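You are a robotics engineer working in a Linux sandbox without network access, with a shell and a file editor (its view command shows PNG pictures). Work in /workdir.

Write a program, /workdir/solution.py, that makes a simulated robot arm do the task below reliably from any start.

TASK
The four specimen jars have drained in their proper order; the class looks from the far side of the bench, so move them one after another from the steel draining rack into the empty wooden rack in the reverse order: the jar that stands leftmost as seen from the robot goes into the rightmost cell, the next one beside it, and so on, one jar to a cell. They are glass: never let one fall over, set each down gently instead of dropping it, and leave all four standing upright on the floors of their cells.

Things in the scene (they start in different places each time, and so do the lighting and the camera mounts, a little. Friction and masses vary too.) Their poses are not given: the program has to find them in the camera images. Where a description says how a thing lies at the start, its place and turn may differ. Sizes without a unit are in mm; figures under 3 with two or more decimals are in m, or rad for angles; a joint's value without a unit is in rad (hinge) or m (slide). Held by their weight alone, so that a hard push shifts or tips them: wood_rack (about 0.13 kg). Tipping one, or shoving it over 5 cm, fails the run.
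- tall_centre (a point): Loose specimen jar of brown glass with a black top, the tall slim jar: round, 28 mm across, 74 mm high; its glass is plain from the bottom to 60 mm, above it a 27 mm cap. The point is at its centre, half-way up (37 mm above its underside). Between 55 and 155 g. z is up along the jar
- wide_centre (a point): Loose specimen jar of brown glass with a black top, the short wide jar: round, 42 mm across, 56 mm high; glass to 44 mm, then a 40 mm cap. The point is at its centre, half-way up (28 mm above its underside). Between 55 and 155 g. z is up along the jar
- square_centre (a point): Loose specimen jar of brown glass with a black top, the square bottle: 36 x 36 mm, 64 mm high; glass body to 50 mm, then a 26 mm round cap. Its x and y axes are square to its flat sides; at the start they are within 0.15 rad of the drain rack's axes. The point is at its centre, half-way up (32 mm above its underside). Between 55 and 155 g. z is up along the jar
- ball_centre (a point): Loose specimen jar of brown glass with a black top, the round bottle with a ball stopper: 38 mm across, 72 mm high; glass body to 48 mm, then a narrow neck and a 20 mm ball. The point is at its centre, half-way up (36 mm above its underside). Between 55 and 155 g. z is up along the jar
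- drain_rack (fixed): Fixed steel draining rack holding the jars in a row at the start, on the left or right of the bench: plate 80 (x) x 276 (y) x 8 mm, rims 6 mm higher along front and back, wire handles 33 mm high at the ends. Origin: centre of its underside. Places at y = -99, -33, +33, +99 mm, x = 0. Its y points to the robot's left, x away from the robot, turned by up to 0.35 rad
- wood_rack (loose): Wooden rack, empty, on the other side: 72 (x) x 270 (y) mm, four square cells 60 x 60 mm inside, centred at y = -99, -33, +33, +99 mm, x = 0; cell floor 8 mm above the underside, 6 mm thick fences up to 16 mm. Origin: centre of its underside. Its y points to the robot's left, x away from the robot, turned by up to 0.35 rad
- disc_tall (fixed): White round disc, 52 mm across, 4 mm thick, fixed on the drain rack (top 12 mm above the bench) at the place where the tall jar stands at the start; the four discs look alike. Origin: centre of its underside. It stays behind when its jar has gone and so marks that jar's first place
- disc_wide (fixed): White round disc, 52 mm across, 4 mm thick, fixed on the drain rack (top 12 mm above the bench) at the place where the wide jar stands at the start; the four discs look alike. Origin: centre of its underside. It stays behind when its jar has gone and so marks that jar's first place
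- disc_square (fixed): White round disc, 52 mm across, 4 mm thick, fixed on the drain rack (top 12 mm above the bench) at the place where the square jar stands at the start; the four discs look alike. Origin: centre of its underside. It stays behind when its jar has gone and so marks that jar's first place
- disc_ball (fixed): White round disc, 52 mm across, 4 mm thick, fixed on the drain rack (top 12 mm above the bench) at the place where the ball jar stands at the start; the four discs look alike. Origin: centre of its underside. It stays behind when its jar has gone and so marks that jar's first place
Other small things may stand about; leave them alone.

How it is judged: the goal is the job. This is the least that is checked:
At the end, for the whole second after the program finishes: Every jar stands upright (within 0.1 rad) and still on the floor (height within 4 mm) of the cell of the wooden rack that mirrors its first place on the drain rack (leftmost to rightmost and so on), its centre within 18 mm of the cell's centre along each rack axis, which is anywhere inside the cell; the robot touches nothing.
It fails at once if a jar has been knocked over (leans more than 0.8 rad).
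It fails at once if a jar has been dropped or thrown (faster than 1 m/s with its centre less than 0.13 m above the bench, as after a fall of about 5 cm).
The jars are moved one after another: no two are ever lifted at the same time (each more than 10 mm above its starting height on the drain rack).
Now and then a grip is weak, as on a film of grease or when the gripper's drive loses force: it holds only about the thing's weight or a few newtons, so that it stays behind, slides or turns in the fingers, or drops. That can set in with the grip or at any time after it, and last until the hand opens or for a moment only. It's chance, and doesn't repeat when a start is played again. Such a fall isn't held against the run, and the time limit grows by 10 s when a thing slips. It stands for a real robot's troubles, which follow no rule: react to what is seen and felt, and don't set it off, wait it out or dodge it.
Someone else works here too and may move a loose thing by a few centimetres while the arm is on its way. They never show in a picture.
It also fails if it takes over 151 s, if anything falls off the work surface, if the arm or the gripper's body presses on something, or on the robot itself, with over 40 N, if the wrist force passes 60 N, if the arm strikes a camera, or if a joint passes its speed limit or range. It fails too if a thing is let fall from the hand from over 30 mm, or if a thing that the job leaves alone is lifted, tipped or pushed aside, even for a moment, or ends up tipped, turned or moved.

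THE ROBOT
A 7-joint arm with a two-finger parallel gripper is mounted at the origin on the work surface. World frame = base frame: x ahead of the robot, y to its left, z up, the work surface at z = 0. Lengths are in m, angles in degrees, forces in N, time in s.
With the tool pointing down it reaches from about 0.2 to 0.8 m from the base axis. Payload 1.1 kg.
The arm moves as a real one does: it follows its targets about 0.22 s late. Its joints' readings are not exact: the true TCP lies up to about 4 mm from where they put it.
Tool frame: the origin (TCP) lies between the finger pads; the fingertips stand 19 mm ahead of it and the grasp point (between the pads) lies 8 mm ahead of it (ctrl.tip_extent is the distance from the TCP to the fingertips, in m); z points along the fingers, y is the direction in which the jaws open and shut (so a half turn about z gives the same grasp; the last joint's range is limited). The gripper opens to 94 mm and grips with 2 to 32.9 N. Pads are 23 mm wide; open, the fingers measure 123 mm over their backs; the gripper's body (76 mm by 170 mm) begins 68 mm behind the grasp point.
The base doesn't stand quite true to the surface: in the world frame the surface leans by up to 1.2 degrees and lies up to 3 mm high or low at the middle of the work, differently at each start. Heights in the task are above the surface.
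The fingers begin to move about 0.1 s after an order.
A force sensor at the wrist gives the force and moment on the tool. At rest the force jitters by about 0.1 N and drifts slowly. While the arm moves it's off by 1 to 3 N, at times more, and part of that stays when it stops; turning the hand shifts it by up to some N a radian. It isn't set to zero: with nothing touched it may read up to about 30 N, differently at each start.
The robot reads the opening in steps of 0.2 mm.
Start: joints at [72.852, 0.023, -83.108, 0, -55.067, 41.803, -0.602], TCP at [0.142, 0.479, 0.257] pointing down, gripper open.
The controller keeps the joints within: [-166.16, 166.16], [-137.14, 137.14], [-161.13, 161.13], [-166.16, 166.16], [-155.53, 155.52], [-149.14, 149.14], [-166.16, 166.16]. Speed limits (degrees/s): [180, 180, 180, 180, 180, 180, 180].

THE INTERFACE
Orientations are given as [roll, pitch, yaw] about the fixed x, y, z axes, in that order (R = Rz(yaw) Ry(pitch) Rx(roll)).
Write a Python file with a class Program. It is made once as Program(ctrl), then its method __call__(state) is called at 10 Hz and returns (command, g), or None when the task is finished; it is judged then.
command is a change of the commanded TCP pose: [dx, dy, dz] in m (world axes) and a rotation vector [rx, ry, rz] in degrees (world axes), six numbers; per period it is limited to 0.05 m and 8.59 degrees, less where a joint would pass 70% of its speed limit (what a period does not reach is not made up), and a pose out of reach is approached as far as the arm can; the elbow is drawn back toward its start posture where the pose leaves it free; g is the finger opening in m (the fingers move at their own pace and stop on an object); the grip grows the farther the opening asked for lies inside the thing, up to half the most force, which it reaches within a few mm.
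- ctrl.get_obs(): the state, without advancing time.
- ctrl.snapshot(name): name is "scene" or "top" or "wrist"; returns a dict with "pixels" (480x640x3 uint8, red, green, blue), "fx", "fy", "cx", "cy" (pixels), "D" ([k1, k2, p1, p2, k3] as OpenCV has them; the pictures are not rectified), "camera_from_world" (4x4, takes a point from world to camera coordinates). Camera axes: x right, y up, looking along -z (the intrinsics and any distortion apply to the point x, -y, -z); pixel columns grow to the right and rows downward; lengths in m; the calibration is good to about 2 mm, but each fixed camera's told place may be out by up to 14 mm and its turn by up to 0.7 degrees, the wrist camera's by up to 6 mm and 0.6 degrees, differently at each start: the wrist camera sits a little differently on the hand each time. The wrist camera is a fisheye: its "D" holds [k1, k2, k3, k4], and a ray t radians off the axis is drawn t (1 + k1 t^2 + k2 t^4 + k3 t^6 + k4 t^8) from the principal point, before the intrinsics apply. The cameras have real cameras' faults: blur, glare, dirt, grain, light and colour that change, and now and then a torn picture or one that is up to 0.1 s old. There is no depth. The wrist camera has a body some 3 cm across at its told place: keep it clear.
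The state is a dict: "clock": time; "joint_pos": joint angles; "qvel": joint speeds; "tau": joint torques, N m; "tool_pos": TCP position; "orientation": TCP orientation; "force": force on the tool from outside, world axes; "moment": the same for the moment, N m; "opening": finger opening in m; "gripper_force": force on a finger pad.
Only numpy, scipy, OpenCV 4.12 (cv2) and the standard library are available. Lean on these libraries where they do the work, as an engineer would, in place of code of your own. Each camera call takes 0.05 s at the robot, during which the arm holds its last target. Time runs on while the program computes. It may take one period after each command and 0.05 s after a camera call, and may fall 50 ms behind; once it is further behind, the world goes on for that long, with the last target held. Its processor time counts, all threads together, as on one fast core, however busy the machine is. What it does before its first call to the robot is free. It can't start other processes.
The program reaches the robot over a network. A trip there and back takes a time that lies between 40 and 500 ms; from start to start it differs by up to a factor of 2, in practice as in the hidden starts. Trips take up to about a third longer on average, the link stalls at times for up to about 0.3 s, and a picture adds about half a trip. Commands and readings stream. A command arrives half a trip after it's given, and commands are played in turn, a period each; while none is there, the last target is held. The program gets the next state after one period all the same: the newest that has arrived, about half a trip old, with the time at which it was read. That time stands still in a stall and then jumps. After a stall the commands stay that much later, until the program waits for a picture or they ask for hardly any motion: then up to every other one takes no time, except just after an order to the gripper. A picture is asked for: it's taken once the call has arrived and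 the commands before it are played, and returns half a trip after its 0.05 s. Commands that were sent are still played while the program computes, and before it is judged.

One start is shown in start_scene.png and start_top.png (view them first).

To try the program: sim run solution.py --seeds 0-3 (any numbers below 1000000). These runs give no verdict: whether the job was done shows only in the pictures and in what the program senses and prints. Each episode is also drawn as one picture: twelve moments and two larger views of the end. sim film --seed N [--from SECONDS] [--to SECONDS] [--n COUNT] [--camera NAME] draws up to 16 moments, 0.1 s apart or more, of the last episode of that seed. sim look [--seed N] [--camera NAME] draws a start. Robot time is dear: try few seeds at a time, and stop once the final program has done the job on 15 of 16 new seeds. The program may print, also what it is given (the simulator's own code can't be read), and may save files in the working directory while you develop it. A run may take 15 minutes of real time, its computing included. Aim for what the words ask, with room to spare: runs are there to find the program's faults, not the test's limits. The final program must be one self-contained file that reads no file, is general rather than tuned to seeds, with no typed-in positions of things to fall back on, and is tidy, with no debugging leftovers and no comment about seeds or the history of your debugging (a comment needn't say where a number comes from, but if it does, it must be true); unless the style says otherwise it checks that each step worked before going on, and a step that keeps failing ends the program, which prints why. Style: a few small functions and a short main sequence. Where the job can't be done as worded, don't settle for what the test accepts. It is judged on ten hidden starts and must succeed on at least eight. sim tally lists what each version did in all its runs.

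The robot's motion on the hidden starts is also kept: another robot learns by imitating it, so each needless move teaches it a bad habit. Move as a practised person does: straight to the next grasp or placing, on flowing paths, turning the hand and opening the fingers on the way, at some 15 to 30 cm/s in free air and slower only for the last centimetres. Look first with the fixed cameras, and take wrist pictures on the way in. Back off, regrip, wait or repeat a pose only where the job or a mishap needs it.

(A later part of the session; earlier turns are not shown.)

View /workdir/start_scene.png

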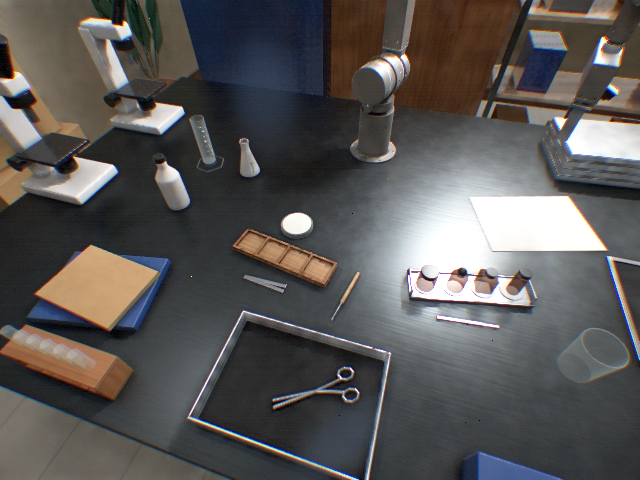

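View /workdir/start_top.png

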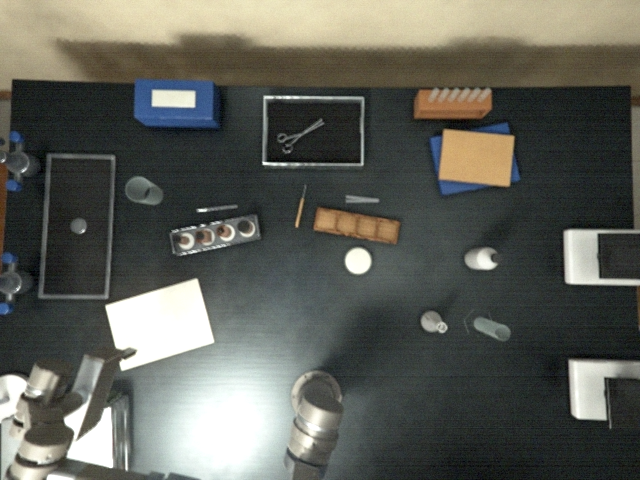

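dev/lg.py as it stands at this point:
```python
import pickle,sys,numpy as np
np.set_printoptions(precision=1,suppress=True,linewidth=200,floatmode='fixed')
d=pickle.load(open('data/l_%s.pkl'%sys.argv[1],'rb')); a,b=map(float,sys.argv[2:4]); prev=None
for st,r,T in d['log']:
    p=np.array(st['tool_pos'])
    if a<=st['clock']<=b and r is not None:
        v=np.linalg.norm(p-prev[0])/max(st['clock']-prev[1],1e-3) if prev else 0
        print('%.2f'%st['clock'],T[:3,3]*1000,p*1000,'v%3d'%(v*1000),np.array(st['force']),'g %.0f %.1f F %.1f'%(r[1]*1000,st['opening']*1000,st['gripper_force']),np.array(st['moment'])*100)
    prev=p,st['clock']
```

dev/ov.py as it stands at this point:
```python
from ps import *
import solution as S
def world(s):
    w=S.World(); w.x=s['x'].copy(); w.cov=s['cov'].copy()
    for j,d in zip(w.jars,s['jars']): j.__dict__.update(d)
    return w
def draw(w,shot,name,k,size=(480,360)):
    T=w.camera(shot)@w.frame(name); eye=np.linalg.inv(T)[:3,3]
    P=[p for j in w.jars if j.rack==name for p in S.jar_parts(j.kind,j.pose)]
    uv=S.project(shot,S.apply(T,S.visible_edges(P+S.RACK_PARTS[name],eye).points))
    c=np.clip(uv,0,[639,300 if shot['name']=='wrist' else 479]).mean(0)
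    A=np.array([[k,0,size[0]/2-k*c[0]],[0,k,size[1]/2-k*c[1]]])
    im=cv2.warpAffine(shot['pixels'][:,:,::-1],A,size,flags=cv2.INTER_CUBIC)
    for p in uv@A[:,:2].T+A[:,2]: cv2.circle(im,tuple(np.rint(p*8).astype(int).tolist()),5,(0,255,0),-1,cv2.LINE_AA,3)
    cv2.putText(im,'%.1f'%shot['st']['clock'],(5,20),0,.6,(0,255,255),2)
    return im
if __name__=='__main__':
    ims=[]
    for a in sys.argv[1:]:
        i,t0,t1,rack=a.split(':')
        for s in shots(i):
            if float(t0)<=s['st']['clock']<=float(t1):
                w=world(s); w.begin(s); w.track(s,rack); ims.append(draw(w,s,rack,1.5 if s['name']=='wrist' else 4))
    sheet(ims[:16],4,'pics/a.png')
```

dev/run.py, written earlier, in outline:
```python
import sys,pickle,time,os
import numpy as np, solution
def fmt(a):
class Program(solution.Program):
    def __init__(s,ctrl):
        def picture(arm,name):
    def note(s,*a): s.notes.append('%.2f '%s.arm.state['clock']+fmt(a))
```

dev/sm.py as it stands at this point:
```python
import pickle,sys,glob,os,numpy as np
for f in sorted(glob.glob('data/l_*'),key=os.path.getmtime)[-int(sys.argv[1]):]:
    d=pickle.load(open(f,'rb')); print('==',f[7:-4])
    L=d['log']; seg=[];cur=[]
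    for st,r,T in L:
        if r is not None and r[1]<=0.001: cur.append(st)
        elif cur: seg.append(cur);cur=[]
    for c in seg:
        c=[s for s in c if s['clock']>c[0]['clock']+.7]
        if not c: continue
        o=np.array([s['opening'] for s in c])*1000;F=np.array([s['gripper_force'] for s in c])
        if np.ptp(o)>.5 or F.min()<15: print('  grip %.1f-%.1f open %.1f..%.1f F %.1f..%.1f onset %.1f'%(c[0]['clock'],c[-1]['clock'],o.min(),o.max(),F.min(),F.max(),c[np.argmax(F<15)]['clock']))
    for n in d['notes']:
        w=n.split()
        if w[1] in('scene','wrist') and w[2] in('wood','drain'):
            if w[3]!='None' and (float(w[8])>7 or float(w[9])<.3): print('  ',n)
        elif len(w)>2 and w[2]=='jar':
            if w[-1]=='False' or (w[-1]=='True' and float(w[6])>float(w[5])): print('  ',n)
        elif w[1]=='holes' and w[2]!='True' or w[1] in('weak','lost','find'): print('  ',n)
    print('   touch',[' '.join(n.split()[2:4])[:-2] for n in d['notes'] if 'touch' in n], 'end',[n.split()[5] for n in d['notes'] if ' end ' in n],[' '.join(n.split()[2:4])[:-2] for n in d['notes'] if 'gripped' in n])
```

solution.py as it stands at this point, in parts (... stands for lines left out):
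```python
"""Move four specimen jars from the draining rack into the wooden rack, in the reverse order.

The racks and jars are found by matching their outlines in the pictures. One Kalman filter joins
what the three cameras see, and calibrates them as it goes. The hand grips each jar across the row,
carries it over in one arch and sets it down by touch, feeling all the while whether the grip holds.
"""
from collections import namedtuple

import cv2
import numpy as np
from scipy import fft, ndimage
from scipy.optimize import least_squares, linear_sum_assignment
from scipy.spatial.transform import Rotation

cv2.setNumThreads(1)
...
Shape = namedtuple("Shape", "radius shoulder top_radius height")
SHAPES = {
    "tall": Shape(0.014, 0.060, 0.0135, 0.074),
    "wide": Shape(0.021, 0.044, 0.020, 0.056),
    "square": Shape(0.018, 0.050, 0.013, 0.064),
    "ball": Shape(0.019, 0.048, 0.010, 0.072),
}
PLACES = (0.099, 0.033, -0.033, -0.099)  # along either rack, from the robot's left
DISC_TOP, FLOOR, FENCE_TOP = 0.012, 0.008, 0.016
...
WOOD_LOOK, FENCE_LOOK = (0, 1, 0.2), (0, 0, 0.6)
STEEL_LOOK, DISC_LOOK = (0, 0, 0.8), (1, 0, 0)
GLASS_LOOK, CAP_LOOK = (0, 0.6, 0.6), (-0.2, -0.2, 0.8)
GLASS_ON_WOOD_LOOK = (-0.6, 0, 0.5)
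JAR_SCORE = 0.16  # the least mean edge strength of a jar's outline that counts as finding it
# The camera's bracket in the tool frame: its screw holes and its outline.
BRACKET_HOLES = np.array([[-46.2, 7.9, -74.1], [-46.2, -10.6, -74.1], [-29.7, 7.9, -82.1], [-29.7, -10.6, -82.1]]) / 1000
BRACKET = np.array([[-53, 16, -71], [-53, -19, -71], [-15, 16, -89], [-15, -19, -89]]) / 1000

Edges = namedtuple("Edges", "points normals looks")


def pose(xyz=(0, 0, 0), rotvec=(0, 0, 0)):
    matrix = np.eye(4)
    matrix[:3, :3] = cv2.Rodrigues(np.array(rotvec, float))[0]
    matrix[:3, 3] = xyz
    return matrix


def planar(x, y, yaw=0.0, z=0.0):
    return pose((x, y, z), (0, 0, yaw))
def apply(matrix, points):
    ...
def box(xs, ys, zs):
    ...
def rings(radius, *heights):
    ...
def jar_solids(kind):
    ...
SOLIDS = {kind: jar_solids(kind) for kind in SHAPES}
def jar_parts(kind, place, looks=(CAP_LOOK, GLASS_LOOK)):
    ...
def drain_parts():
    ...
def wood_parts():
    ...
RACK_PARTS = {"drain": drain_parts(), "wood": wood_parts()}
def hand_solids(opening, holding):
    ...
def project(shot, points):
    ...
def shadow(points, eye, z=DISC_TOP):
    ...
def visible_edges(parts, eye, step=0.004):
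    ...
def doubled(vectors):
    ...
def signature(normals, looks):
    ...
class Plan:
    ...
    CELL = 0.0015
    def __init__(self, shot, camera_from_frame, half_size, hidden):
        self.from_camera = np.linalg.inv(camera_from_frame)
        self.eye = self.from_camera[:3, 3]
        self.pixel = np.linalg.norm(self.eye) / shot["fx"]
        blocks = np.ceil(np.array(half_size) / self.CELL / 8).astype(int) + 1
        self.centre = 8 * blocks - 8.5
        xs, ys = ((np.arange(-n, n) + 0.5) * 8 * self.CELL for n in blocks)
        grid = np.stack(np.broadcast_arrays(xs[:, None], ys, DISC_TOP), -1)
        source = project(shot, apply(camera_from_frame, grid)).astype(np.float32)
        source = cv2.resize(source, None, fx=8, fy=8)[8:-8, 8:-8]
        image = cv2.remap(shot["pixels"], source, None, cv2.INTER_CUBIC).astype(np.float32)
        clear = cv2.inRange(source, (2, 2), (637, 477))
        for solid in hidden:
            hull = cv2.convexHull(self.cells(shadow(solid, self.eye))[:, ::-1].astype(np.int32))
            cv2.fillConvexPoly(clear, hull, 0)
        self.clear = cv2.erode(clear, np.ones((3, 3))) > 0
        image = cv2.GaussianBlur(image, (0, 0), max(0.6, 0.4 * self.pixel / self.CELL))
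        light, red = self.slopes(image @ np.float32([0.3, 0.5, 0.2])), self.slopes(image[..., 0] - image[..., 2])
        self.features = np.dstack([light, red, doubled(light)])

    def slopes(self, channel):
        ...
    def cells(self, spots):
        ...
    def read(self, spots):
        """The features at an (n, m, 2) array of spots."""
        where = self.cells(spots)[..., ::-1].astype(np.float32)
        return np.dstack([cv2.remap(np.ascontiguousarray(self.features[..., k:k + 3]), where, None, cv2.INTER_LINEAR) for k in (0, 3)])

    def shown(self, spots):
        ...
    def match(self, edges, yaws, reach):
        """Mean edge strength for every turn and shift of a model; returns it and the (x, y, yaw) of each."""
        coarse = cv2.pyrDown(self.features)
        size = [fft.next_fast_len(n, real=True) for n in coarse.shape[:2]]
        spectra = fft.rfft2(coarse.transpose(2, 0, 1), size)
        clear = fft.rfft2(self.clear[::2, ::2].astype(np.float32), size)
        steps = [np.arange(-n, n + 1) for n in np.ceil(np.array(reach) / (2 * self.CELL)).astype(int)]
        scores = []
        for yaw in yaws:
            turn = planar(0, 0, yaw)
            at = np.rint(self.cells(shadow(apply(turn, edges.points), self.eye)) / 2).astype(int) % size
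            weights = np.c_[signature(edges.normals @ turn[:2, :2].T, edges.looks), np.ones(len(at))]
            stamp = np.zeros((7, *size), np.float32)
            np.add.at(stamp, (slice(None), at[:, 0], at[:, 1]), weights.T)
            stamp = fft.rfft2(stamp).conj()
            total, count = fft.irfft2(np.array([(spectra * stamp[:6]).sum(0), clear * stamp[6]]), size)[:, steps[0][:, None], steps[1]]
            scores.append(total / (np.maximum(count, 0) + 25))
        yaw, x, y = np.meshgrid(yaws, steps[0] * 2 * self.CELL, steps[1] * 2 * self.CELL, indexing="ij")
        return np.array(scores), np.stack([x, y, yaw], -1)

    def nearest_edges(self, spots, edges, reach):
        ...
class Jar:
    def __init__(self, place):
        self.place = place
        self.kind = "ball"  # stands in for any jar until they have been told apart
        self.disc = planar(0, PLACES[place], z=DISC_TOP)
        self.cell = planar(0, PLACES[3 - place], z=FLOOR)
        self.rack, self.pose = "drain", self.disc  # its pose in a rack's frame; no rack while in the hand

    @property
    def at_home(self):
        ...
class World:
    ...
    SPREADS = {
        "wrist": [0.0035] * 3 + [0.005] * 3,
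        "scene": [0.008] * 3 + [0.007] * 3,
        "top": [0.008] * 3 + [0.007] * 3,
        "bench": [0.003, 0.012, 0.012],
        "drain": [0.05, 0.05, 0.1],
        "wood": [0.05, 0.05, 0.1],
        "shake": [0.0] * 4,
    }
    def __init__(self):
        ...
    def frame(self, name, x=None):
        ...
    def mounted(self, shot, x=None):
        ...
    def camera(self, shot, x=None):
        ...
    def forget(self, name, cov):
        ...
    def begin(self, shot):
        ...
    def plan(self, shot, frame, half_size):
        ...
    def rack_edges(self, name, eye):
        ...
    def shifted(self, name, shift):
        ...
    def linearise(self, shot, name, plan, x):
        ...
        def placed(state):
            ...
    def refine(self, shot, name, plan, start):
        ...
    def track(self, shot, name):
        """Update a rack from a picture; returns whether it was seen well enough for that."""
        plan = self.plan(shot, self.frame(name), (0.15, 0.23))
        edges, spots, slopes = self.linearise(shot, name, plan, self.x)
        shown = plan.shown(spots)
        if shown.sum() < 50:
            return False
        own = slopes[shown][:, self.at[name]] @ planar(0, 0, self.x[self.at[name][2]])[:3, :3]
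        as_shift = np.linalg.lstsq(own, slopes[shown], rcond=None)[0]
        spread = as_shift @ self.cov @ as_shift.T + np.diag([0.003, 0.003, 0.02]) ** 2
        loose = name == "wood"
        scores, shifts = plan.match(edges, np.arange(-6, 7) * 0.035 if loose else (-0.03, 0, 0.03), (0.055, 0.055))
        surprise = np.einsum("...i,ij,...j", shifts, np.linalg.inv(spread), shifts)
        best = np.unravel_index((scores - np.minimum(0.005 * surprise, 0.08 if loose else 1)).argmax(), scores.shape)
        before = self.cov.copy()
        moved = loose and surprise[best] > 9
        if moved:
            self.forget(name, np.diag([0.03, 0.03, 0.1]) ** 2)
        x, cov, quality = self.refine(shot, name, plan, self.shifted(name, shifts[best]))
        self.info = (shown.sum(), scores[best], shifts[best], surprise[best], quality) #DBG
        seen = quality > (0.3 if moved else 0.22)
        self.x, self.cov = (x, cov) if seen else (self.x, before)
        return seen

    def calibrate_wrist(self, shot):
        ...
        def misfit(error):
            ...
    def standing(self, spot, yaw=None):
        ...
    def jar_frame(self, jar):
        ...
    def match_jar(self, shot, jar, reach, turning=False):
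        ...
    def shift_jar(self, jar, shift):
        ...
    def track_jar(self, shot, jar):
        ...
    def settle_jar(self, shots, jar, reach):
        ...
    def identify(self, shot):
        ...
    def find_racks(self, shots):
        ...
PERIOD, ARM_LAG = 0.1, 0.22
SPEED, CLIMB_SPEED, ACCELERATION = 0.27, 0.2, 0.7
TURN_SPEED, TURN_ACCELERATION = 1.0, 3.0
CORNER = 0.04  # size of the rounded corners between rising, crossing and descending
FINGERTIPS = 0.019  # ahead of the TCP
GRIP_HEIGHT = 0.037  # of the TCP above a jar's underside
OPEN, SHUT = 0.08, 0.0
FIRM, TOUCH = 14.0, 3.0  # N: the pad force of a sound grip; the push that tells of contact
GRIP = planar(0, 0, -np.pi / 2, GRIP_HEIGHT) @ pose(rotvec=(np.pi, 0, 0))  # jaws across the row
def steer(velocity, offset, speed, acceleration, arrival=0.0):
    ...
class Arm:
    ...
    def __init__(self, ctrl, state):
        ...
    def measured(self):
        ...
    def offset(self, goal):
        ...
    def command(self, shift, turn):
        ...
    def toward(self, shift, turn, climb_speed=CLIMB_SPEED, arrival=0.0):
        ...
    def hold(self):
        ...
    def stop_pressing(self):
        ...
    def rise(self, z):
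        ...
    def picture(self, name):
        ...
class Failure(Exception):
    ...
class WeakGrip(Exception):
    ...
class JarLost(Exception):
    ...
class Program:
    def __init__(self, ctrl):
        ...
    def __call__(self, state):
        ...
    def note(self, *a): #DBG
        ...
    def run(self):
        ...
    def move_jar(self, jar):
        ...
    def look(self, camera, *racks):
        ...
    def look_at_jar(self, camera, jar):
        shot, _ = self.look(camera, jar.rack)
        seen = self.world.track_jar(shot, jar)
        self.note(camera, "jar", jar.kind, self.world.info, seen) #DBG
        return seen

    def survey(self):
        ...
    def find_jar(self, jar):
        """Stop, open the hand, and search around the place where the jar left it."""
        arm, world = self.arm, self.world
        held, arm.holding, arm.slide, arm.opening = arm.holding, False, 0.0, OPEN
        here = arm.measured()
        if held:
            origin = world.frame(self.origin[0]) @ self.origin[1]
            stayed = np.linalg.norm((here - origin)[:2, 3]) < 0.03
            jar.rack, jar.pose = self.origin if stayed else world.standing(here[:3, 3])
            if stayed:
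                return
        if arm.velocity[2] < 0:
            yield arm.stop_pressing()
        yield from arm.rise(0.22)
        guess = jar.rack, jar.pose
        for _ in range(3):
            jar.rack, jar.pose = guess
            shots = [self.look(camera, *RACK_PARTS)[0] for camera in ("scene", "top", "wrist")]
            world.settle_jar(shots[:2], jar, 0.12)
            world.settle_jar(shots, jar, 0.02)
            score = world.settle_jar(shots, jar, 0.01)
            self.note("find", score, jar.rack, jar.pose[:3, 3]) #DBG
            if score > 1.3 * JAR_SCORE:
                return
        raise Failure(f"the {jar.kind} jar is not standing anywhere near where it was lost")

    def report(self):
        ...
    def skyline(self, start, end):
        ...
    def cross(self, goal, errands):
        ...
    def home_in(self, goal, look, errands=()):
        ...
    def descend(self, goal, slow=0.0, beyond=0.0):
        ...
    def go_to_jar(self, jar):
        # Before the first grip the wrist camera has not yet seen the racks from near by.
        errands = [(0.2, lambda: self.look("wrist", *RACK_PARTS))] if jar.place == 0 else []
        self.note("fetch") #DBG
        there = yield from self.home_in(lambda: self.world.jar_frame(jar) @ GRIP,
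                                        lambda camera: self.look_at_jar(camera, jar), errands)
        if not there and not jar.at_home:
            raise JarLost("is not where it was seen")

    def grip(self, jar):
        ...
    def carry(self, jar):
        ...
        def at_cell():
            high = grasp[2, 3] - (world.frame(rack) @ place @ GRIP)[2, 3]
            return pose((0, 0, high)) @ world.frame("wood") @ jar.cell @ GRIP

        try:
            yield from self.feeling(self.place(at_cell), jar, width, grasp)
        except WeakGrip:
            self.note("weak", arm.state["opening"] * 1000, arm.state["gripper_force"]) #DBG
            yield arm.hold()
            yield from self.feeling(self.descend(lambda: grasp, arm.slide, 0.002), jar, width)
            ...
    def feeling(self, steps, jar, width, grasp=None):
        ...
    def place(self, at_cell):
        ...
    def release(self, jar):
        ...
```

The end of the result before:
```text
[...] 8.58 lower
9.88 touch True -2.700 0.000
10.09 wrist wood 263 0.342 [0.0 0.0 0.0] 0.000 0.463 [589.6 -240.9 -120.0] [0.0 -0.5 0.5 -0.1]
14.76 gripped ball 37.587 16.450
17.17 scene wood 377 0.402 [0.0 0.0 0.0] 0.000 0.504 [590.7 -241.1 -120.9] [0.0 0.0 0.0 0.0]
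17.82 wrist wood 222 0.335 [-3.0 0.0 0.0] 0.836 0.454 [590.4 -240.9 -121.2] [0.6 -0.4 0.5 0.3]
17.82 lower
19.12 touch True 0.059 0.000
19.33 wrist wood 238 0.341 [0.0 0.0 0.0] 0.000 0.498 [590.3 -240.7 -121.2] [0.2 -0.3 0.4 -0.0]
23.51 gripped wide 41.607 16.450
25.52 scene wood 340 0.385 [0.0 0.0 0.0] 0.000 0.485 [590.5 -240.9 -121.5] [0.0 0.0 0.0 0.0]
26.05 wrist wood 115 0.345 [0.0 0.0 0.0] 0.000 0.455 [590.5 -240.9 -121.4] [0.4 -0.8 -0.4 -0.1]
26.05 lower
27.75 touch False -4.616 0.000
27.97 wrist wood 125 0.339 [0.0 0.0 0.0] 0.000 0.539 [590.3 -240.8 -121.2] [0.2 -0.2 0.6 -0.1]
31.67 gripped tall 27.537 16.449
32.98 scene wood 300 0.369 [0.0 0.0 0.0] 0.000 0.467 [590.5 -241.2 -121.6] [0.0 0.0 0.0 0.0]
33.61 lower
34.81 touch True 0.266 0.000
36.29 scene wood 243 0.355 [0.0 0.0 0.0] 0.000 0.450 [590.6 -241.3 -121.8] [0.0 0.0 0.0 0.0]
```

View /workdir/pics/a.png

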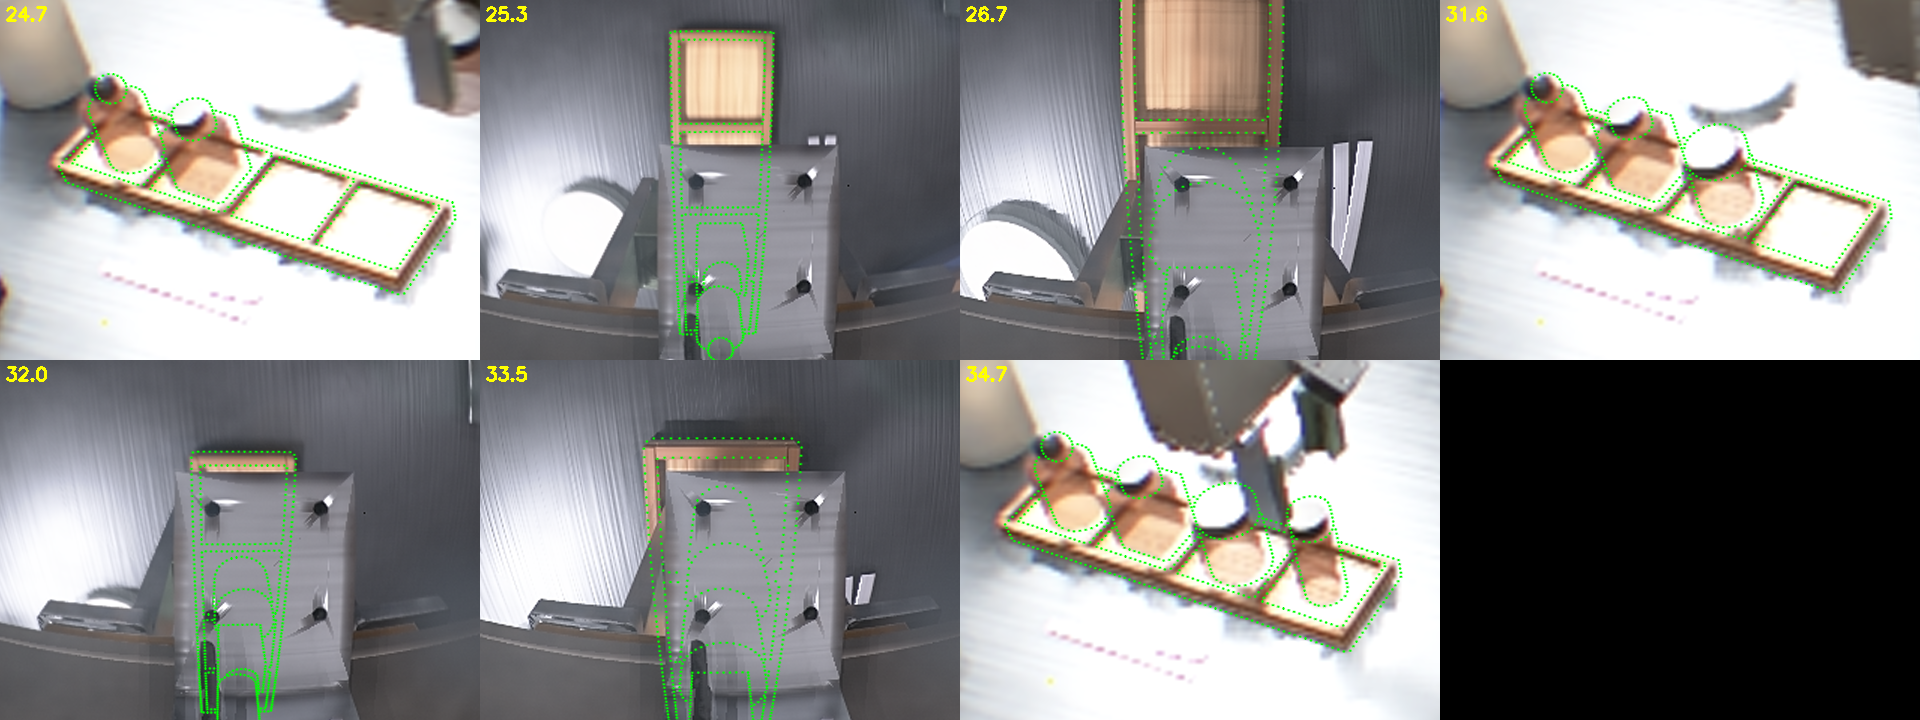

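```bash
cd /workdir; python3 dev/lg.py 1543_3342 26.5 28.2;  python3 dev/lg.py 1907_3404 24 28.5 | tail -22; python3 dev/lg.py 1436_2984 4.6 8; python3 - <<'E'
import pickle,glob,numpy as np
for f in glob.glob('data/l_*'):
    t=np.array([s['clock'] for s,r,T in pickle.load(open(f,'rb'))['log']]); d=np.diff(t)-.1
    print(f,' '.join('%.2f'%x for x in d[d>.05]))
E
```

```text
26.55 [ 595.1 -208.3   62.4] [ 598.8 -208.7  114.9] v140 [-3.4  6.1  0.2] g 0 41.6 F 16.4 [20.8  9.7 -9.1]
26.65 [ 595.1 -208.3   56.2] [ 596.9 -208.2   97.5] v175 [-2.6  7.0 -1.0] g 0 41.6 F 16.4 [21.0 10.9 -9.4]
26.75 [ 595.1 -208.3   52.2] [ 595.8 -207.9   82.0] v155 [-2.6  7.0 -0.0] g 0 41.6 F 16.4 [21.1  9.8 -8.6]
26.85 [ 595.1 -208.3   49.6] [ 595.3 -207.8   70.3] v117 [-3.4  5.9  0.3] g 0 41.6 F 16.5 [21.5 10.0 -9.6]
26.95 [ 595.1 -208.3   47.9] [ 595.3 -207.8   62.2] v 80 [-2.3  6.5 -1.0] g 0 41.6 F 16.4 [20.9  9.5 -9.0]
27.05 [ 595.1 -208.3   46.7] [ 595.4 -207.8   56.8] v 53 [-2.6  6.8 -0.2] g 0 41.6 F 16.4 [21.3 10.5 -9.1]
27.15 [ 595.1 -208.3   45.5] [ 595.4 -207.9   53.2] v 36 [-2.6  7.1 -0.2] g 0 41.6 F 16.4 [21.3 10.2 -9.7]
27.25 [ 595.1 -208.3   44.3] [ 595.4 -207.9   50.7] v 24 [-3.2  6.4  0.2] g 0 41.6 F 16.4 [21.9 10.2 -9.5]
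27.35 [ 595.1 -208.3   43.1] [ 595.4 -207.9   48.9] v 17 [-3.1  5.9  0.1] g 0 41.6 F 16.4 [21.4 10.9 -9.4]
27.45 [ 595.1 -208.3   41.9] [ 595.7 -208.0   48.0] v  9 [-3.5  6.7  2.6] g 0 41.6 F 16.4 [23.3 19.6 -9.8]
27.55 [ 595.1 -208.3   40.7] [ 595.8 -208.0   46.8] v 12 [-3.4  6.7  2.6] g 0 41.6 F 16.5 [22.5 17.7 -9.7]
27.65 [ 595.1 -208.3   39.5] [ 595.8 -208.0   45.3] v 15 [-2.8  6.5  2.4] g 0 41.6 F 16.4 [21.1 12.3 -9.1]
27.75 [ 595.1 -208.3   42.9] [ 595.8 -208.0   43.9] v 14 [-3.1  6.4  2.6] g 64 41.6 F 16.5 [21.3  7.2 -9.8]
27.85 [ 595.1 -208.3   42.9] [ 595.8 -208.0   42.5] v 13 [-2.8  6.4  2.5] g 64 41.6 F 16.4 [19.5  1.9 -9.2]
28.14 [ 595.1 -208.3   49.9] [ 595.4 -207.9   41.7] v  3 [-3.1  6.6  1.1] g 64 63.1 F 0.0 [20.9  9.8 -9.1]
25.84 [ 497.5 -234.0  144.4] [ 500.7 -133.7  150.2] v268 [-0.8 -1.7 -7.4] g 0 27.5 F 16.4 [ -3.3 -10.1   2.5]
25.94 [ 496.8 -255.5  144.4] [ 500.0 -160.5  150.3] v268 [-0.9 -2.3 -7.5] g 0 27.5 F 16.4 [-3.6 -9.1  2.3]
26.23 [ 496.4 -270.0  137.4] [ 498.0 -222.3  149.4] v212 [-0.8 -2.4 -7.4] g 0 27.5 F 16.4 [-8.7 -8.8  3.0]
26.33 [ 496.1 -277.6  125.5] [ 497.6 -231.5  148.2] v 92 [-0.3 -0.5 -6.7] g 0 27.5 F 16.4 [ 0.8 -9.3  2.6]
26.43 [ 496.1 -277.8  109.5] [ 498.0 -245.2  146.2] v138 [ 0.3 -1.3 -6.6] g 0 27.5 F 16.4 [-3.1 -9.8  2.0]
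26.64 [ 496.1 -277.8   93.5] [ 495.7 -269.1  131.9] v134 [ 0.0 -2.2 -7.5] g 0 27.5 F 16.4 [-6.7 -8.1  3.5]
26.74 [ 496.1 -277.8   77.5] [ 496.5 -274.2  126.4] v 75 [-0.6 -1.8 -7.0] g 0 27.5 F 16.4 [-3.8 -7.0  2.6]
26.84 [ 496.1 -277.8   64.3] [ 500.1 -278.1  119.8] v 84 [ 0.0 -2.5 -6.6] g 0 27.5 F 16.4 [ -5.9 -12.5   3.1]
26.94 [ 496.1 -277.8   55.7] [ 499.6 -278.4  105.4] v143 [-0.9 -1.9 -7.9] g 0 27.5 F 16.4 [-4.1 -9.7  2.9]
27.04 [ 496.1 -277.8   50.1] [ 497.9 -277.6   88.5] v170 [-0.5 -1.0 -7.4] g 0 27.5 F 16.4 [-3.4 -8.5  2.8]
27.14 [ 496.1 -277.8   46.5] [ 496.9 -277.2   73.9] v146 [-0.5 -1.4 -8.2] g 0 27.5 F 16.4 [-3.5 -8.9  2.4]
27.24 [ 496.1 -277.8   44.2] [ 496.5 -277.0   63.1] v107 [-0.1 -1.7 -8.6] g 0 27.5 F 16.4 [-3.4 -8.9  2.8]
27.34 [ 496.1 -277.8   42.7] [ 496.5 -277.1   55.8] v 73 [-0.6 -1.7 -7.3] g 0 27.5 F 16.4 [-3.3 -9.6  2.6]
27.44 [ 496.1 -277.8   41.5] [ 496.5 -277.2   50.8] v 49 [-0.6 -1.9 -7.6] g 0 27.5 F 16.4 [-3.5 -9.2  3.0]
27.54 [ 496.1 -277.8   40.3] [ 496.6 -277.2   47.5] v 33 [-0.3 -1.8 -7.3] g 0 27.5 F 16.4 [-3.5 -9.2  2.7]
27.64 [ 496.1 -277.8   39.1] [ 496.6 -277.3   45.2] v 22 [-0.2 -1.9 -7.3] g 0 27.5 F 16.4 [-4.0 -8.9  3.3]
27.74 [ 496.1 -277.8   37.9] [ 496.6 -277.3   43.8] v 14 [-0.7 -1.3 -4.4] g 0 27.5 F 16.5 [-0.8 -0.8  3.1]
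27.84 [ 496.1 -277.8   36.7] [ 496.8 -277.7   42.8] v 11 [-1.0 -1.6 -4.6] g 0 27.5 F 16.5 [ 2.2 -6.0  3.0]
27.94 [ 496.1 -277.8   35.5] [ 496.8 -277.9   41.3] v 14 [-0.4 -1.5 -4.6] g 0 27.5 F 16.5 [-3.4 -8.9  3.4]
28.04 [ 496.1 -277.8   34.5] [ 496.8 -277.9   39.9] v 14 [ 0.0 -2.2 -4.6] g 0 27.5 F 16.5 [ -5.5 -14.7   2.5]
28.14 [ 496.1 -277.8   38.7] [ 496.8 -277.9   39.7] v  1 [-1.5 -1.0  4.0] g 50 27.5 F 16.4 [12.0 12.8  2.8]
28.24 [ 496.1 -277.8   38.7] [ 496.9 -277.9   39.7] v  0 [-2.6 -0.5  8.8] g 50 27.5 F 16.4 [26.7 36.6  3.8]
4.67 [538.1 296.4  48.4] [538.2 297.0  51.9] v 31 [-5.2 -0.2 -1.9] g 0 80.0 F 0.0 [-2.8 16.0  5.7]
4.88 [538.1 296.4  48.4] [538.4 297.1  49.9] v  9 [-5.2 -0.3 -1.3] g 0 54.7 F 0.0 [-2.6 15.7  5.7]
4.97 [538.1 296.4  48.4] [538.5 296.7  49.7] v  4 [-5.5 -0.5 -1.6] g 0 34.4 F 0.0 [-2.9 15.9  6.3]
5.08 [538.1 296.4  55.4] [538.6 296.7  49.6] v  1 [-5.6 -0.2 -0.8] g 0 27.5 F 16.4 [-1.2 17.2  6.3]
5.17 [538.1 296.4  69.4] [538.6 296.7  49.6] v  0 [-5.5 -0.2 -0.8] g 0 27.5 F 16.4 [-2.1 16.0  6.0]
5.28 [538.1 296.4  69.4] [538.6 296.7  49.5] v  0 [-5.5 -0.3 -1.4] g 0 27.7 F 11.3 [-1.7 17.3  5.5]
5.38 [538.6 296.7  67.4] [537.4 296.1  49.6] v 12 [-5.6  0.2 -2.3] g 0 27.7 F 11.1 [ 0.1 11.0  6.3]
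5.47 [538.6 296.7  65.4] [534.4 294.5  53.8] v 54 [-5.7 -0.9 -3.3] g 0 27.7 F 11.1 [-4.9 18.5  6.3]
5.58 [538.6 296.7  63.4] [536.7 295.7  61.4] v 79 [-5.0 -0.1 -1.9] g 0 27.7 F 11.1 [-2.4 14.8  5.8]
5.67 [538.6 296.7  61.4] [538.1 296.5  65.1] v 40 [-5.2 -0.5 -1.8] g 0 27.7 F 11.1 [-2.9 14.4  5.6]
5.78 [538.6 296.7  59.4] [538.2 296.6  65.4] v  3 [-5.6 -0.5 -2.2] g 0 27.7 F 11.1 [-3.0 16.5  5.7]
5.88 [538.6 296.7  57.4] [538.2 296.6  65.4] v  0 [-5.5 -0.4 -2.4] g 0 27.7 F 11.1 [-3.1 15.2  5.7]
5.97 [538.6 296.7  55.4] [538.9 296.9  65.4] v  7 [-5.3 -0.7 -2.5] g 0 27.7 F 11.1 [-3.3 16.1  6.2]
6.08 [538.6 296.7  53.4] [539.7 297.3  65.4] v  8 [-5.4 -0.4 -2.4] g 0 27.7 F 11.1 [-3.4 16.0  6.3]
6.17 [538.6 296.7  51.4] [540.5 297.8  65.2] v  9 [-5.5 -0.3 -2.4] g 0 27.7 F 11.1 [-3.6 16.7  6.4]
6.28 [538.6 296.7  50.2] [541.4 298.3  62.9] v 24 [-5.6 -0.5 -2.1] g 0 27.7 F 11.1 [-2.5 14.2  5.9]
6.38 [538.6 296.7  49.0] [540.3 297.7  58.6] v 44 [-5.5 -0.4 -2.4] g 0 27.7 F 11.1 [-4.1 16.5  5.6]
6.47 [538.6 296.7  47.8] [539.4 297.2  54.9] v 38 [-5.6 -0.8 -2.6] g 0 27.7 F 11.1 [-3.3 16.6  6.1]
6.58 [538.6 296.7  51.6] [539.1 297.0  52.6] v 23 [-5.4 -0.2 -2.4] g 80 27.7 F 11.1 [-2.6 16.3  6.2]
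6.67 [538.6 296.7  51.6] [539.0 297.0  50.9] v 16 [-5.4 -0.6 -2.1] g 80 27.7 F 11.1 [-2.8 16.2  5.9]
6.89 [538.6 296.7  51.6] [539.3 296.2  50.2] v  5 [-5.4 -0.4 -1.5] g 80 54.7 F 0.0 [-2.6 16.2  5.8]
6.99 [538.1 296.4  48.4] [539.3 296.2  50.2] v  0 [-5.1 -0.6 -1.5] g 80 74.0 F 0.0 [-4.6 14.7  6.1]
7.09 [538.1 296.4  48.4] [539.1 296.6  50.2] v  4 [-5.5 -0.5 -1.6] g 80 79.2 F 0.0 [-2.9 15.3  6.3]
7.19 [538.1 296.4  48.4] [539.1 296.6  50.2] v  0 [-5.5 -0.5 -1.4] g 0 80.0 F 0.0 [-3.4 15.7  6.0]
7.29 [538.1 296.4  48.4] [539.1 296.6  50.2] v  0 [-5.4 -0.5 -1.5] g 0 80.0 F 0.0 [-2.9 15.0  6.3]
7.51 [538.1 296.4  48.4] [539.1 296.6  50.2] v  0 [-5.3 -0.3 -1.7] g 0 52.9 F 0.0 [-3.1 15.9  6.6]
7.61 [538.1 296.4  48.4] [539.1 296.6  50.2] v  0 [-5.4 -0.3 -1.5] g 0 32.8 F 0.0 [-3.4 16.6  6.2]
7.71 [538.1 296.4  55.4] [539.1 296.6  50.2] v  0 [-5.4 -0.4 -1.5] g 0 27.5 F 16.4 [-2.7 16.2  5.9]
7.81 [538.1 296.4  69.4] [539.1 296.6  50.2] v  0 [-5.4 -0.4 -1.7] g 0 27.5 F 16.4 [-2.5 16.0  5.7]
7.91 [538.1 296.4  89.4] [538.9 296.6  50.2] v  1 [-5.2  0.0 -1.1] g 0 27.5 F 16.4 [-1.0 13.4  6.6]
data/l_1701_3208.pkl 0.87 0.12 0.22 0.18 0.23 0.21 0.20 0.22 0.21 0.22 0.23 0.19 0.19 0.23 0.18 0.12 0.21 0.12 0.11 0.12 0.12 0.12 0.12 0.11 0.12 0.12
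data/l_1859_3524.pkl 1.66 0.19 0.14 0.15 0.14 0.14 0.14 0.14 0.15 0.14 0.14 0.19 0.14 0.22 0.14 0.21 0.19 0.23 0.24 0.21 0.21 0.37 0.25 0.26 0.24 0.20
data/l_1841_3004.pkl 1.00 0.23 0.24 0.23 0.20 0.27 0.24 0.25 0.22 0.24 0.25 0.21 0.22 0.14 0.14 0.14 0.14 0.14 0.14 0.14 0.14 0.14 0.14 0.14 0.14 0.14
data/l_1436_2984.pkl 1.47 0.12 0.17 0.12 0.11 0.12 0.12 0.12 0.11 0.12 0.12 0.18 0.17 0.17 0.20 0.17 0.18 0.20 0.19 0.25 0.21 0.21 0.22 0.19 0.27 0.12 0.12 0.11
data/l_1907_3404.pkl 1.32 0.12 0.12 0.12 0.11 0.12 0.12 0.12 0.17 0.16 0.12 0.12 0.22 0.19 0.20 0.18 0.17 0.19 0.11 0.26 0.20 0.20 0.17 0.11 0.12 0.12
data/l_1729_3326.pkl 1.12 0.25 0.23 0.20 0.24 0.23 0.24 0.24 0.26 0.36 0.29 0.25 0.24 0.25 0.28 0.48 0.28 0.25 0.27 0.23 0.22 0.20 0.21 0.14 0.14 0.21 0.14 0.14
data/l_1990_3293.pkl 1.66 0.19 0.14 0.13 0.13 0.19 0.13 0.14 0.14 0.19 0.14 0.20 0.14 0.21 0.19 0.20 0.21 0.20 0.20 0.14 0.22 0.22 0.23 0.14 0.23 0.13
data/l_1543_3342.pkl 0.88 0.12 0.12 0.12 0.16 0.27 0.32 0.20 0.22 0.24 0.21 0.22 0.24 0.22 0.23 0.24 0.21 0.21 0.22 0.22 0.19 0.12 0.21 0.20 0.22 0.12 0.17
```

```bash
cd /workdir; cat > dev/prof.py <<'E'
from ov import *
import cProfile,pstats
sh=shots('1701_3208')
def go():
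    for s in sh[3:]:
        w=world(s); w.begin(s); w.track(s,'wood'); w.track(s,'drain')
        js=[j for j in w.jars if j.rack=='drain']
        if js: w.track_jar(s,js[0])
go();print(len(sh))
cProfile.run('go()','/tmp/p'); pstats.Stats('/tmp/p').sort_stats('cumtime').print_stats(28)
E
export OMP_NUM_THREADS=1 OPENBLAS_NUM_THREADS=1; python3 dev/prof.py | cut -c1-150
```

```text
29
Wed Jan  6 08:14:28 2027    /tmp/p

         295373 function calls in 1.492 seconds

   Ordered by: cumulative time
   List reduced from 272 to 28 due to restriction <28>

   ncalls  tottime  percall  cumtime  percall filename:lineno(function)
        1    0.000    0.000    1.497    1.497 {built-in method builtins.exec}
        1    0.000    0.000    1.497    1.497 <string>:1(<module>)
        1    0.008    0.008    1.497    1.497 /workdir/dev/prof.py:4(go)
       52    0.004    0.000    1.315    0.025 /workdir/solution.py:362(track)
       88    0.013    0.000    0.449    0.005 /workdir/solution.py:331(linearise)
       74    0.002    0.000    0.413    0.006 /workdir/solution.py:312(plan)
       74    0.012    0.000    0.395    0.005 /workdir/solution.py:168(__init__)
       36    0.011    0.000    0.371    0.010 /workdir/solution.py:347(refine)
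       58    0.039    0.001    0.355    0.006 /workdir/solution.py:209(match)
     7365    0.030    0.000    0.249    0.000 /workdir/solution.py:44(pose)
     1496    0.005    0.000    0.239    0.000 /workdir/solution.py:333(placed)
     7365    0.186    0.000    0.186    0.000 {Rodrigues}
      144    0.019    0.000    0.172    0.001 /workdir/solution.py:229(nearest_edges)
       22    0.003    0.000    0.165    0.008 /workdir/solution.py:447(track_jar)
       22    0.002    0.000    0.161    0.007 /workdir/solution.py:428(match_jar)
      110    0.044    0.000    0.153    0.001 /workdir/solution.py:124(visible_edges)
       88    0.001    0.000    0.146    0.002 /workdir/solution.py:320(rack_edges)
     1630    0.013    0.000    0.134    0.000 /workdir/solution.py:278(frame)
      144    0.002    0.000    0.120    0.001 /workdir/solution.py:200(read)
     1570    0.013    0.000    0.120    0.000 /workdir/solution.py:290(camera)
      456    0.098    0.000    0.098    0.000 {built-in method scipy.fft._pocketfft.pypocketfft.r2c}
      148    0.022    0.000    0.097    0.001 /workdir/solution.py:188(slopes)
```

```bash
cd /workdir; cat > dev/ed.py <<'E'
s=open('/workdir/solution.py').read()
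def rep(a,b):
    global s
    assert s.count(a)==1,(s.count(a),a)
    s=s.replace(a,b)
def between(a,b): return s[s.index(a):s.index(b,s.index(a))]
def save(): open('/workdir/solution.py','w').write(s)
E
cat > /tmp/e.py <<'E'
exec(open('/workdir/dev/ed.py').read())
rep('''def pose(xyz=(0, 0, 0), rotvec=(0, 0, 0)):
    matrix = np.eye(4)
    matrix[:3, :3] = cv2.Rodrigues(np.array(rotvec, float))[0]
''','''@lru_cache(maxsize=64)
def rotation(*rotvec):
    return cv2.Rodrigues(np.array(rotvec, float))[0]


def pose(xyz=(0, 0, 0), rotvec=(0, 0, 0)):
    matrix = np.eye(4)
    matrix[:3, :3] = rotation(*rotvec)
''')
rep('from collections import namedtuple\n','from collections import namedtuple\nfrom functools import lru_cache\n')
rep('''        self.features = np.dstack([light, red, doubled(light)])''','''        self.features = light, red, doubled(light)''')
rep(between('        return np.dstack([cv2.remap(np.asc','\n\n'),'        return np.dstack([cv2.remap(pair, where, None, cv2.INTER_LINEAR) for pair in self.features])')
rep('coarse = cv2.pyrDown(self.features)','coarse = np.dstack([cv2.pyrDown(pair) for pair in self.features])')
rep(between('        scores, shifts = plan.match(edges, np.arange(-6, 7) * 0.035','        before = self.cov'),'''        for turns in (1, 7) if loose else (1,):
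            scores, shifts = plan.match(edges, np.arange(-turns, turns + 1) * 0.035, (0.055, 0.055))
            surprise = np.einsum("...i,...i", shifts @ np.linalg.inv(spread), shifts)
            belief = scores - np.minimum(0.005 * surprise, 0.07 if loose else 1)
            best = np.unravel_index(belief.argmax(), belief.shape)
            if surprise[best] < 3 and scores[best] > 0.28:
                break
''')
rep('''        shot, _ = self.look(camera, jar.rack)
''','''        shot, _ = self.look(camera, *([] if camera == "scene" and jar.rack == "drain" else [jar.rack]))
''')
rep('arm.slide, 0.002), jar','arm.slide, 0.005), jar')
save()
E
python3 /tmp/e.py; cat > dev/fake.py <<'E'
from ov import *
import glob,collections
rng=np.random.default_rng(0); np.set_printoptions(precision=3,suppress=True)
R=collections.defaultdict(list)
for f in sorted(glob.glob('data/p_*'))[-int(sys.argv[1]):]:
    i=f[7:-4]
    for s in shots(i)[3:]:
        w=world(s); hand=s['hand'][:3,3]
        held=any(j.rack is None for j in w.jars)
        a=rng.uniform(0,7); d=rng.uniform(.015,.045)*np.array([np.cos(a),np.sin(a)])
        if held:
            w.begin(s); w.track(s,'wood'); true=w.x[24:27].copy()
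            w=world(s); w.x[24:27]+=[*d,rng.uniform(-.2,.2)]; w.begin(s); w.info=None; ok=w.track(s,'wood')
            e=w.x[24:27]-true; good=np.linalg.norm(e[:2])+abs(e[2])*.1<.006
            R['wood',s['name']].append('ok' if ok and good else 'WRONG' if ok else 'unseen')
            if ok and not good: print(i,s['st']['clock'],s['name'],d,e,w.info)
        elif s['st']['opening']>.075 and hand[2]>.08:
            js=[j for j in w.jars if j.rack=='drain']
            if not js: continue
            j=js[0]; w.begin(s)
            if s['name']=='wrist': w.track(s,'drain')
            d=d*[1,.7]
            j.pose=S.planar(*d)@j.disc; r=w.track_jar(s,j); e=np.linalg.norm((j.pose-j.disc)[:2,3])
            R['jar',s['name']].append('hidden' if r is None else 'gone' if not r else 'ok' if e<.006 else 'WRONG')
            if R['jar',s['name']][-1] in('WRONG','gone'): print(i,s['st']['clock'],s['name'],j.kind,d,'%.3f'%e,r,np.array(w.info[:3]))
for k,v in R.items(): print(k,collections.Counter(v))
E
export OMP_NUM_THREADS=1 OPENBLAS_NUM_THREADS=1; python3 dev/prof.py | sed -n 4p;  python3 dev/fake.py 8 | sed 's/np.[a-z]*[0-9][0-9]//g' | cut -c1-220
```

```text
         247498 function calls in 0.857 seconds
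1729_3326 27.2667 wrist wide [0.013 0.029] 0.068 True [0.52  0.007 0.211]
1990_3293 29.1333 scene square [-0.009 -0.024] 0.025 False [0.991 0.004 0.156]
('jar', 'wrist') Counter({'hidden': 30, 'ok': 9, 'WRONG': 1})
('jar', 'scene') Counter({'ok': 29, 'hidden': 5, 'gone': 1})
('wood', 'scene') Counter({'ok': 33})
('wood', 'wrist') Counter({'ok': 29, 'unseen': 4})
```

```bash
cd /workdir; cat > /tmp/e.py <<'E'
exec(open('/workdir/dev/ed.py').read())
rep('''        if not there and not jar.at_home:''','''        if not there and not jar.searched_for:''')
rep('''no rack while in the hand
''','''no rack while in the hand
        self.searched_for = False
''')
rep('''            if score > 1.3 * JAR_SCORE:
''','''            if score > 1.3 * JAR_SCORE:
                jar.searched_for = True
''')
save()
E
python3 /tmp/e.py; cat > dev/fault.py <<'E'
import sys; sys.path.insert(0,'/workdir/dev')
import run, solution as S, numpy as np
PLAN=eval(open('/workdir/dev/fault.txt').read())
class Program(run.Program):
    """PLAN: {place: fault}"""
    drop=None; done=()
    def __call__(s,st):
        if s.drop is not None:
            s.drop+=1
            if s.drop>2: st=dict(st,opening=0.001,gripper_force=0.)
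        r=super().__call__(st)
        if r is None: return r
        a,w=s.arm,s.world
        if s.drop is not None:
            if r[1]>0.01: s.drop=None
            else: return r[0],s.wd
        for j in w.jars:
            f=PLAN.get(j.place)
            if j.place in s.done or not f: continue
            p=np.array(st['tool_pos']); go=False
            if j.rack is None:
                o=(w.frame('drain')@j.disc@S.GRIP)[:3,3]; c=(w.frame('wood')@j.cell@S.GRIP)[:3,3]
                if f=='lift': go=a.target[2,3]-o[2]>.03
                if f=='cell': go=np.linalg.norm(a.target[:3,3]-c)<.02
                if f=='mid': go=abs(p[1])<.05 and np.linalg.norm(p-o)>.05
                if f=='early': go=np.linalg.norm((p-o)[:2])>.005 and p[2]>o[2]+.03
                if go: s.drop=0; s.wd=st['opening']+.006
                if f=='wood' and np.linalg.norm(a.target[:3,3]-c)<.2: go=True; w.x[24:27]+=[.02,-.025,.12]
            elif f=='jar' and j.rack=='drain' and all(k.rack=='wood' for k in w.jars[:j.place]):
                go=True; j.pose=S.planar(-.018,.015)@j.disc
            if go: s.done+=(j.place,); print('FAULT',f,j.kind,round(st['clock'],1))
        return r
E
echo "{0:'lift',1:'cell',2:'wood',3:'jar'}" > dev/fault.txt; sim run dev/fault.py --seeds 10-11 | grep -v -E "printed"; python3 dev/sm.py 2;  echo "{0:'mid'}" > dev/fault.txt; sim run dev/fault.py --seeds 12-15 | grep -v -E "printed"; python3 dev/sm.py 4
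```

```text
seed 10: ran (40.44 s, 2.04 s of it while the program computed)
  peaks (forces smoothed over 0.04 s; joint_speed as a share of its limit): {'wrist_N': 12.64, 'joint_speed': 0.43}
    ID 1695_3605
    FAULT lift square 6.2
    The square jar slipped out of the hand: looking for it.
    FAULT cell tall 21.5
    The tall jar slipped out of the hand: looking for it.
    FAULT wood wide 28.5
    FAULT jar ball 31.0
    The square jar went to cell 4 from the left: seen there.
    The tall jar went to cell 3 from the left: seen there.
    The wide jar went to cell 2 from the left: seen there.
    The ball jar went to cell 1 from the left: seen there.
seed 11: ran (40.4 s, 1.23 s of it while the program computed)
  peaks (forces smoothed over 0.04 s; joint_speed as a share of its limit): {'wrist_N': 13.44, 'joint_speed': 0.25}
    ID 1876_3148
    FAULT lift wide 4.8
    The wide jar slipped out of the hand: looking for it.
    FAULT cell square 20.0
    The square jar slipped out of the hand: looking for it.
    FAULT wood tall 27.6
    FAULT jar ball 30.0
    The wide jar went to cell 4 from the left: hidden by the hand.
    The square jar went to cell 3 from the left: hidden by the hand.
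    The tall jar went to cell 2 from the left: hidden by the hand.
    The ball jar went to cell 1 from the left: seen there.
seed 10 drawn, picture: /workdir/pics/film_42_10.png
seed 11 drawn, picture: /workdir/pics/film_42_11.png
2 run
== 1876_3148
   5.06 lost 1.000 0.000
   5.17 wrist drain 65 0.268 [0.0 0.0 0.0] 0.000 0.298 [441.3 251.9 -333.0] [0.4 0.5 6.2 0.1]
   5.30 scene jar wide 0.796 0.110 0.263 [0.0 -15.0 0.0] True
   20.32 lost 1.000 0.000
   22.18 find 0.434 wood [1.1 -35.6 8.0]
   28.38 scene wood 336 0.422 [-24.0 21.0 -105.0] 132.868 0.507 [574.5 -248.0 -260.2] [0.0 0.0 0.0 0.0]
   32.44 scene jar ball 1.000 -0.035 0.354 [21.0 -18.0 0.0] True
   touch ['True 0.4', 'True 0.6', 'True 0.4'] end ['0.232', '0.207', '0.188', '0.373'] ['wide 41.6', 'wide 41.6', 'square 36.5', 'tall 27.5', 'ball 37.5']
== 1695_3605
   6.48 lost 1.000 0.000
   7.22 wrist drain 82 0.294 [0.0 0.0 0.0] 0.000 0.292 [612.6 226.9 -249.5] [-0.1 0.1 -2.2 -0.1]
   21.77 lost 1.000 0.000
   23.50 find 0.429 wood [0.4 -32.1 8.0]
   29.19 scene wood 327 0.379 [-9.0 30.0 -105.0] 128.658 0.466 [518.1 -222.9 242.7] [0.0 0.0 0.0 0.0]
   33.04 scene jar ball 1.000 -0.031 0.314 [18.0 -18.0 0.0] True
   39.12 end jar square 1.000 0.116 0.185 [0.0 -6.0 0.0] True
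   touch ['True -4.2', 'True -0.9', 'True -0.3'] end ['0.116', '0.255', '0.294', '0.325'] ['square 35.9', 'square 36.1', 'tall 27.5', 'wide 41.6', 'ball 37.5']
seed 12: ran (11.03 s, 1.76 s of it while the program computed)
  peaks (forces smoothed over 0.04 s; joint_speed as a share of its limit): {'wrist_N': 2.19, 'joint_speed': 0.23}
    ID 2138_3260
    FAULT mid ball 6.5
    The ball jar slipped out of the hand: looking for it.
    Stopped: the ball jar is not standing anywhere near where it was lost
seed 13: ran (12.5 s, 1.86 s of it while the program computed)
  peaks (forces smoothed over 0.04 s; joint_speed as a share of its limit): {'wrist_N': 2.03, 'joint_speed': 0.26}
    ID 1491_3078
    FAULT mid ball 8.0
    The ball jar slipped out of the hand: looking for it.
    Stopped: the ball jar is not standing anywhere near where it was lost
seed 14: ran (10.48 s, 1.62 s of it while the program computed)
  peaks (forces smoothed over 0.04 s; joint_speed as a share of its limit): {'wrist_N': 1.92, 'joint_speed': 0.44}
    ID 1728_3500
    FAULT mid ball 6.6
    The ball jar slipped out of the hand: looking for it.
    Stopped: the ball jar is not standing anywhere near where it was lost
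seed 15: ran (11.27 s, 1.52 s of it while the program computed)
  peaks (forces smoothed over 0.04 s; joint_speed as a share of its limit): {'wrist_N': 2.0, 'joint_speed': 0.25}
    ID 1492_3437
    FAULT mid wide 7.2
    The wide jar slipped out of the hand: looking for it.
    Stopped: the wide jar is not standing anywhere near where it was lost
seed 12 drawn, picture: /workdir/pics/film_46_12.png
seed 13 drawn, picture: /workdir/pics/film_46_13.png
seed 14 drawn, picture: /workdir/pics/film_46_14.png
seed 15 drawn, picture: /workdir/pics/film_46_15.png
4 run
== 1491_3078
   8.40 lost 1.000 0.000
   9.95 find 0.071 wood [14.9 -124.2 8.0]
   10.47 find 0.095 wood [14.9 -124.2 8.0]
   11.03 find 0.071 wood [17.9 -127.2 8.0]
   touch [] end [] ['ball 37.5']
== 1728_3500
   6.88 lost 1.000 0.000
   8.23 find 0.151 drain [115.5 135.7 0.0]
   8.64 find 0.202 drain [79.5 189.7 0.0]
   9.05 find 0.184 drain [115.5 132.7 0.0]
   touch [] end [] ['ball 37.5']
== 2138_3260
   6.94 lost 1.000 0.000
   8.18 scene wood 398 0.436 [-3.0 0.0 -70.0] 12.930 0.558 [393.6 157.6 -349.5] [0.0 0.0 0.0 0.0]
   8.52 find 0.138 drain [-109.0 22.5 0.0]
   9.07 find 0.121 wood [-40.2 -6.5 8.0]
   9.60 find 0.063 wood [7.8 -18.5 8.0]
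   touch [] end [] ['ball 37.5']
== 1492_3437
   7.48 lost 1.000 0.000
   8.81 find 0.098 wood [3.8 100.6 8.0]
   9.38 find 0.094 wood [3.8 100.6 8.0]
   9.86 find 0.094 wood [3.8 100.6 8.0]
   touch [] end [] ['wide 41.6']
```

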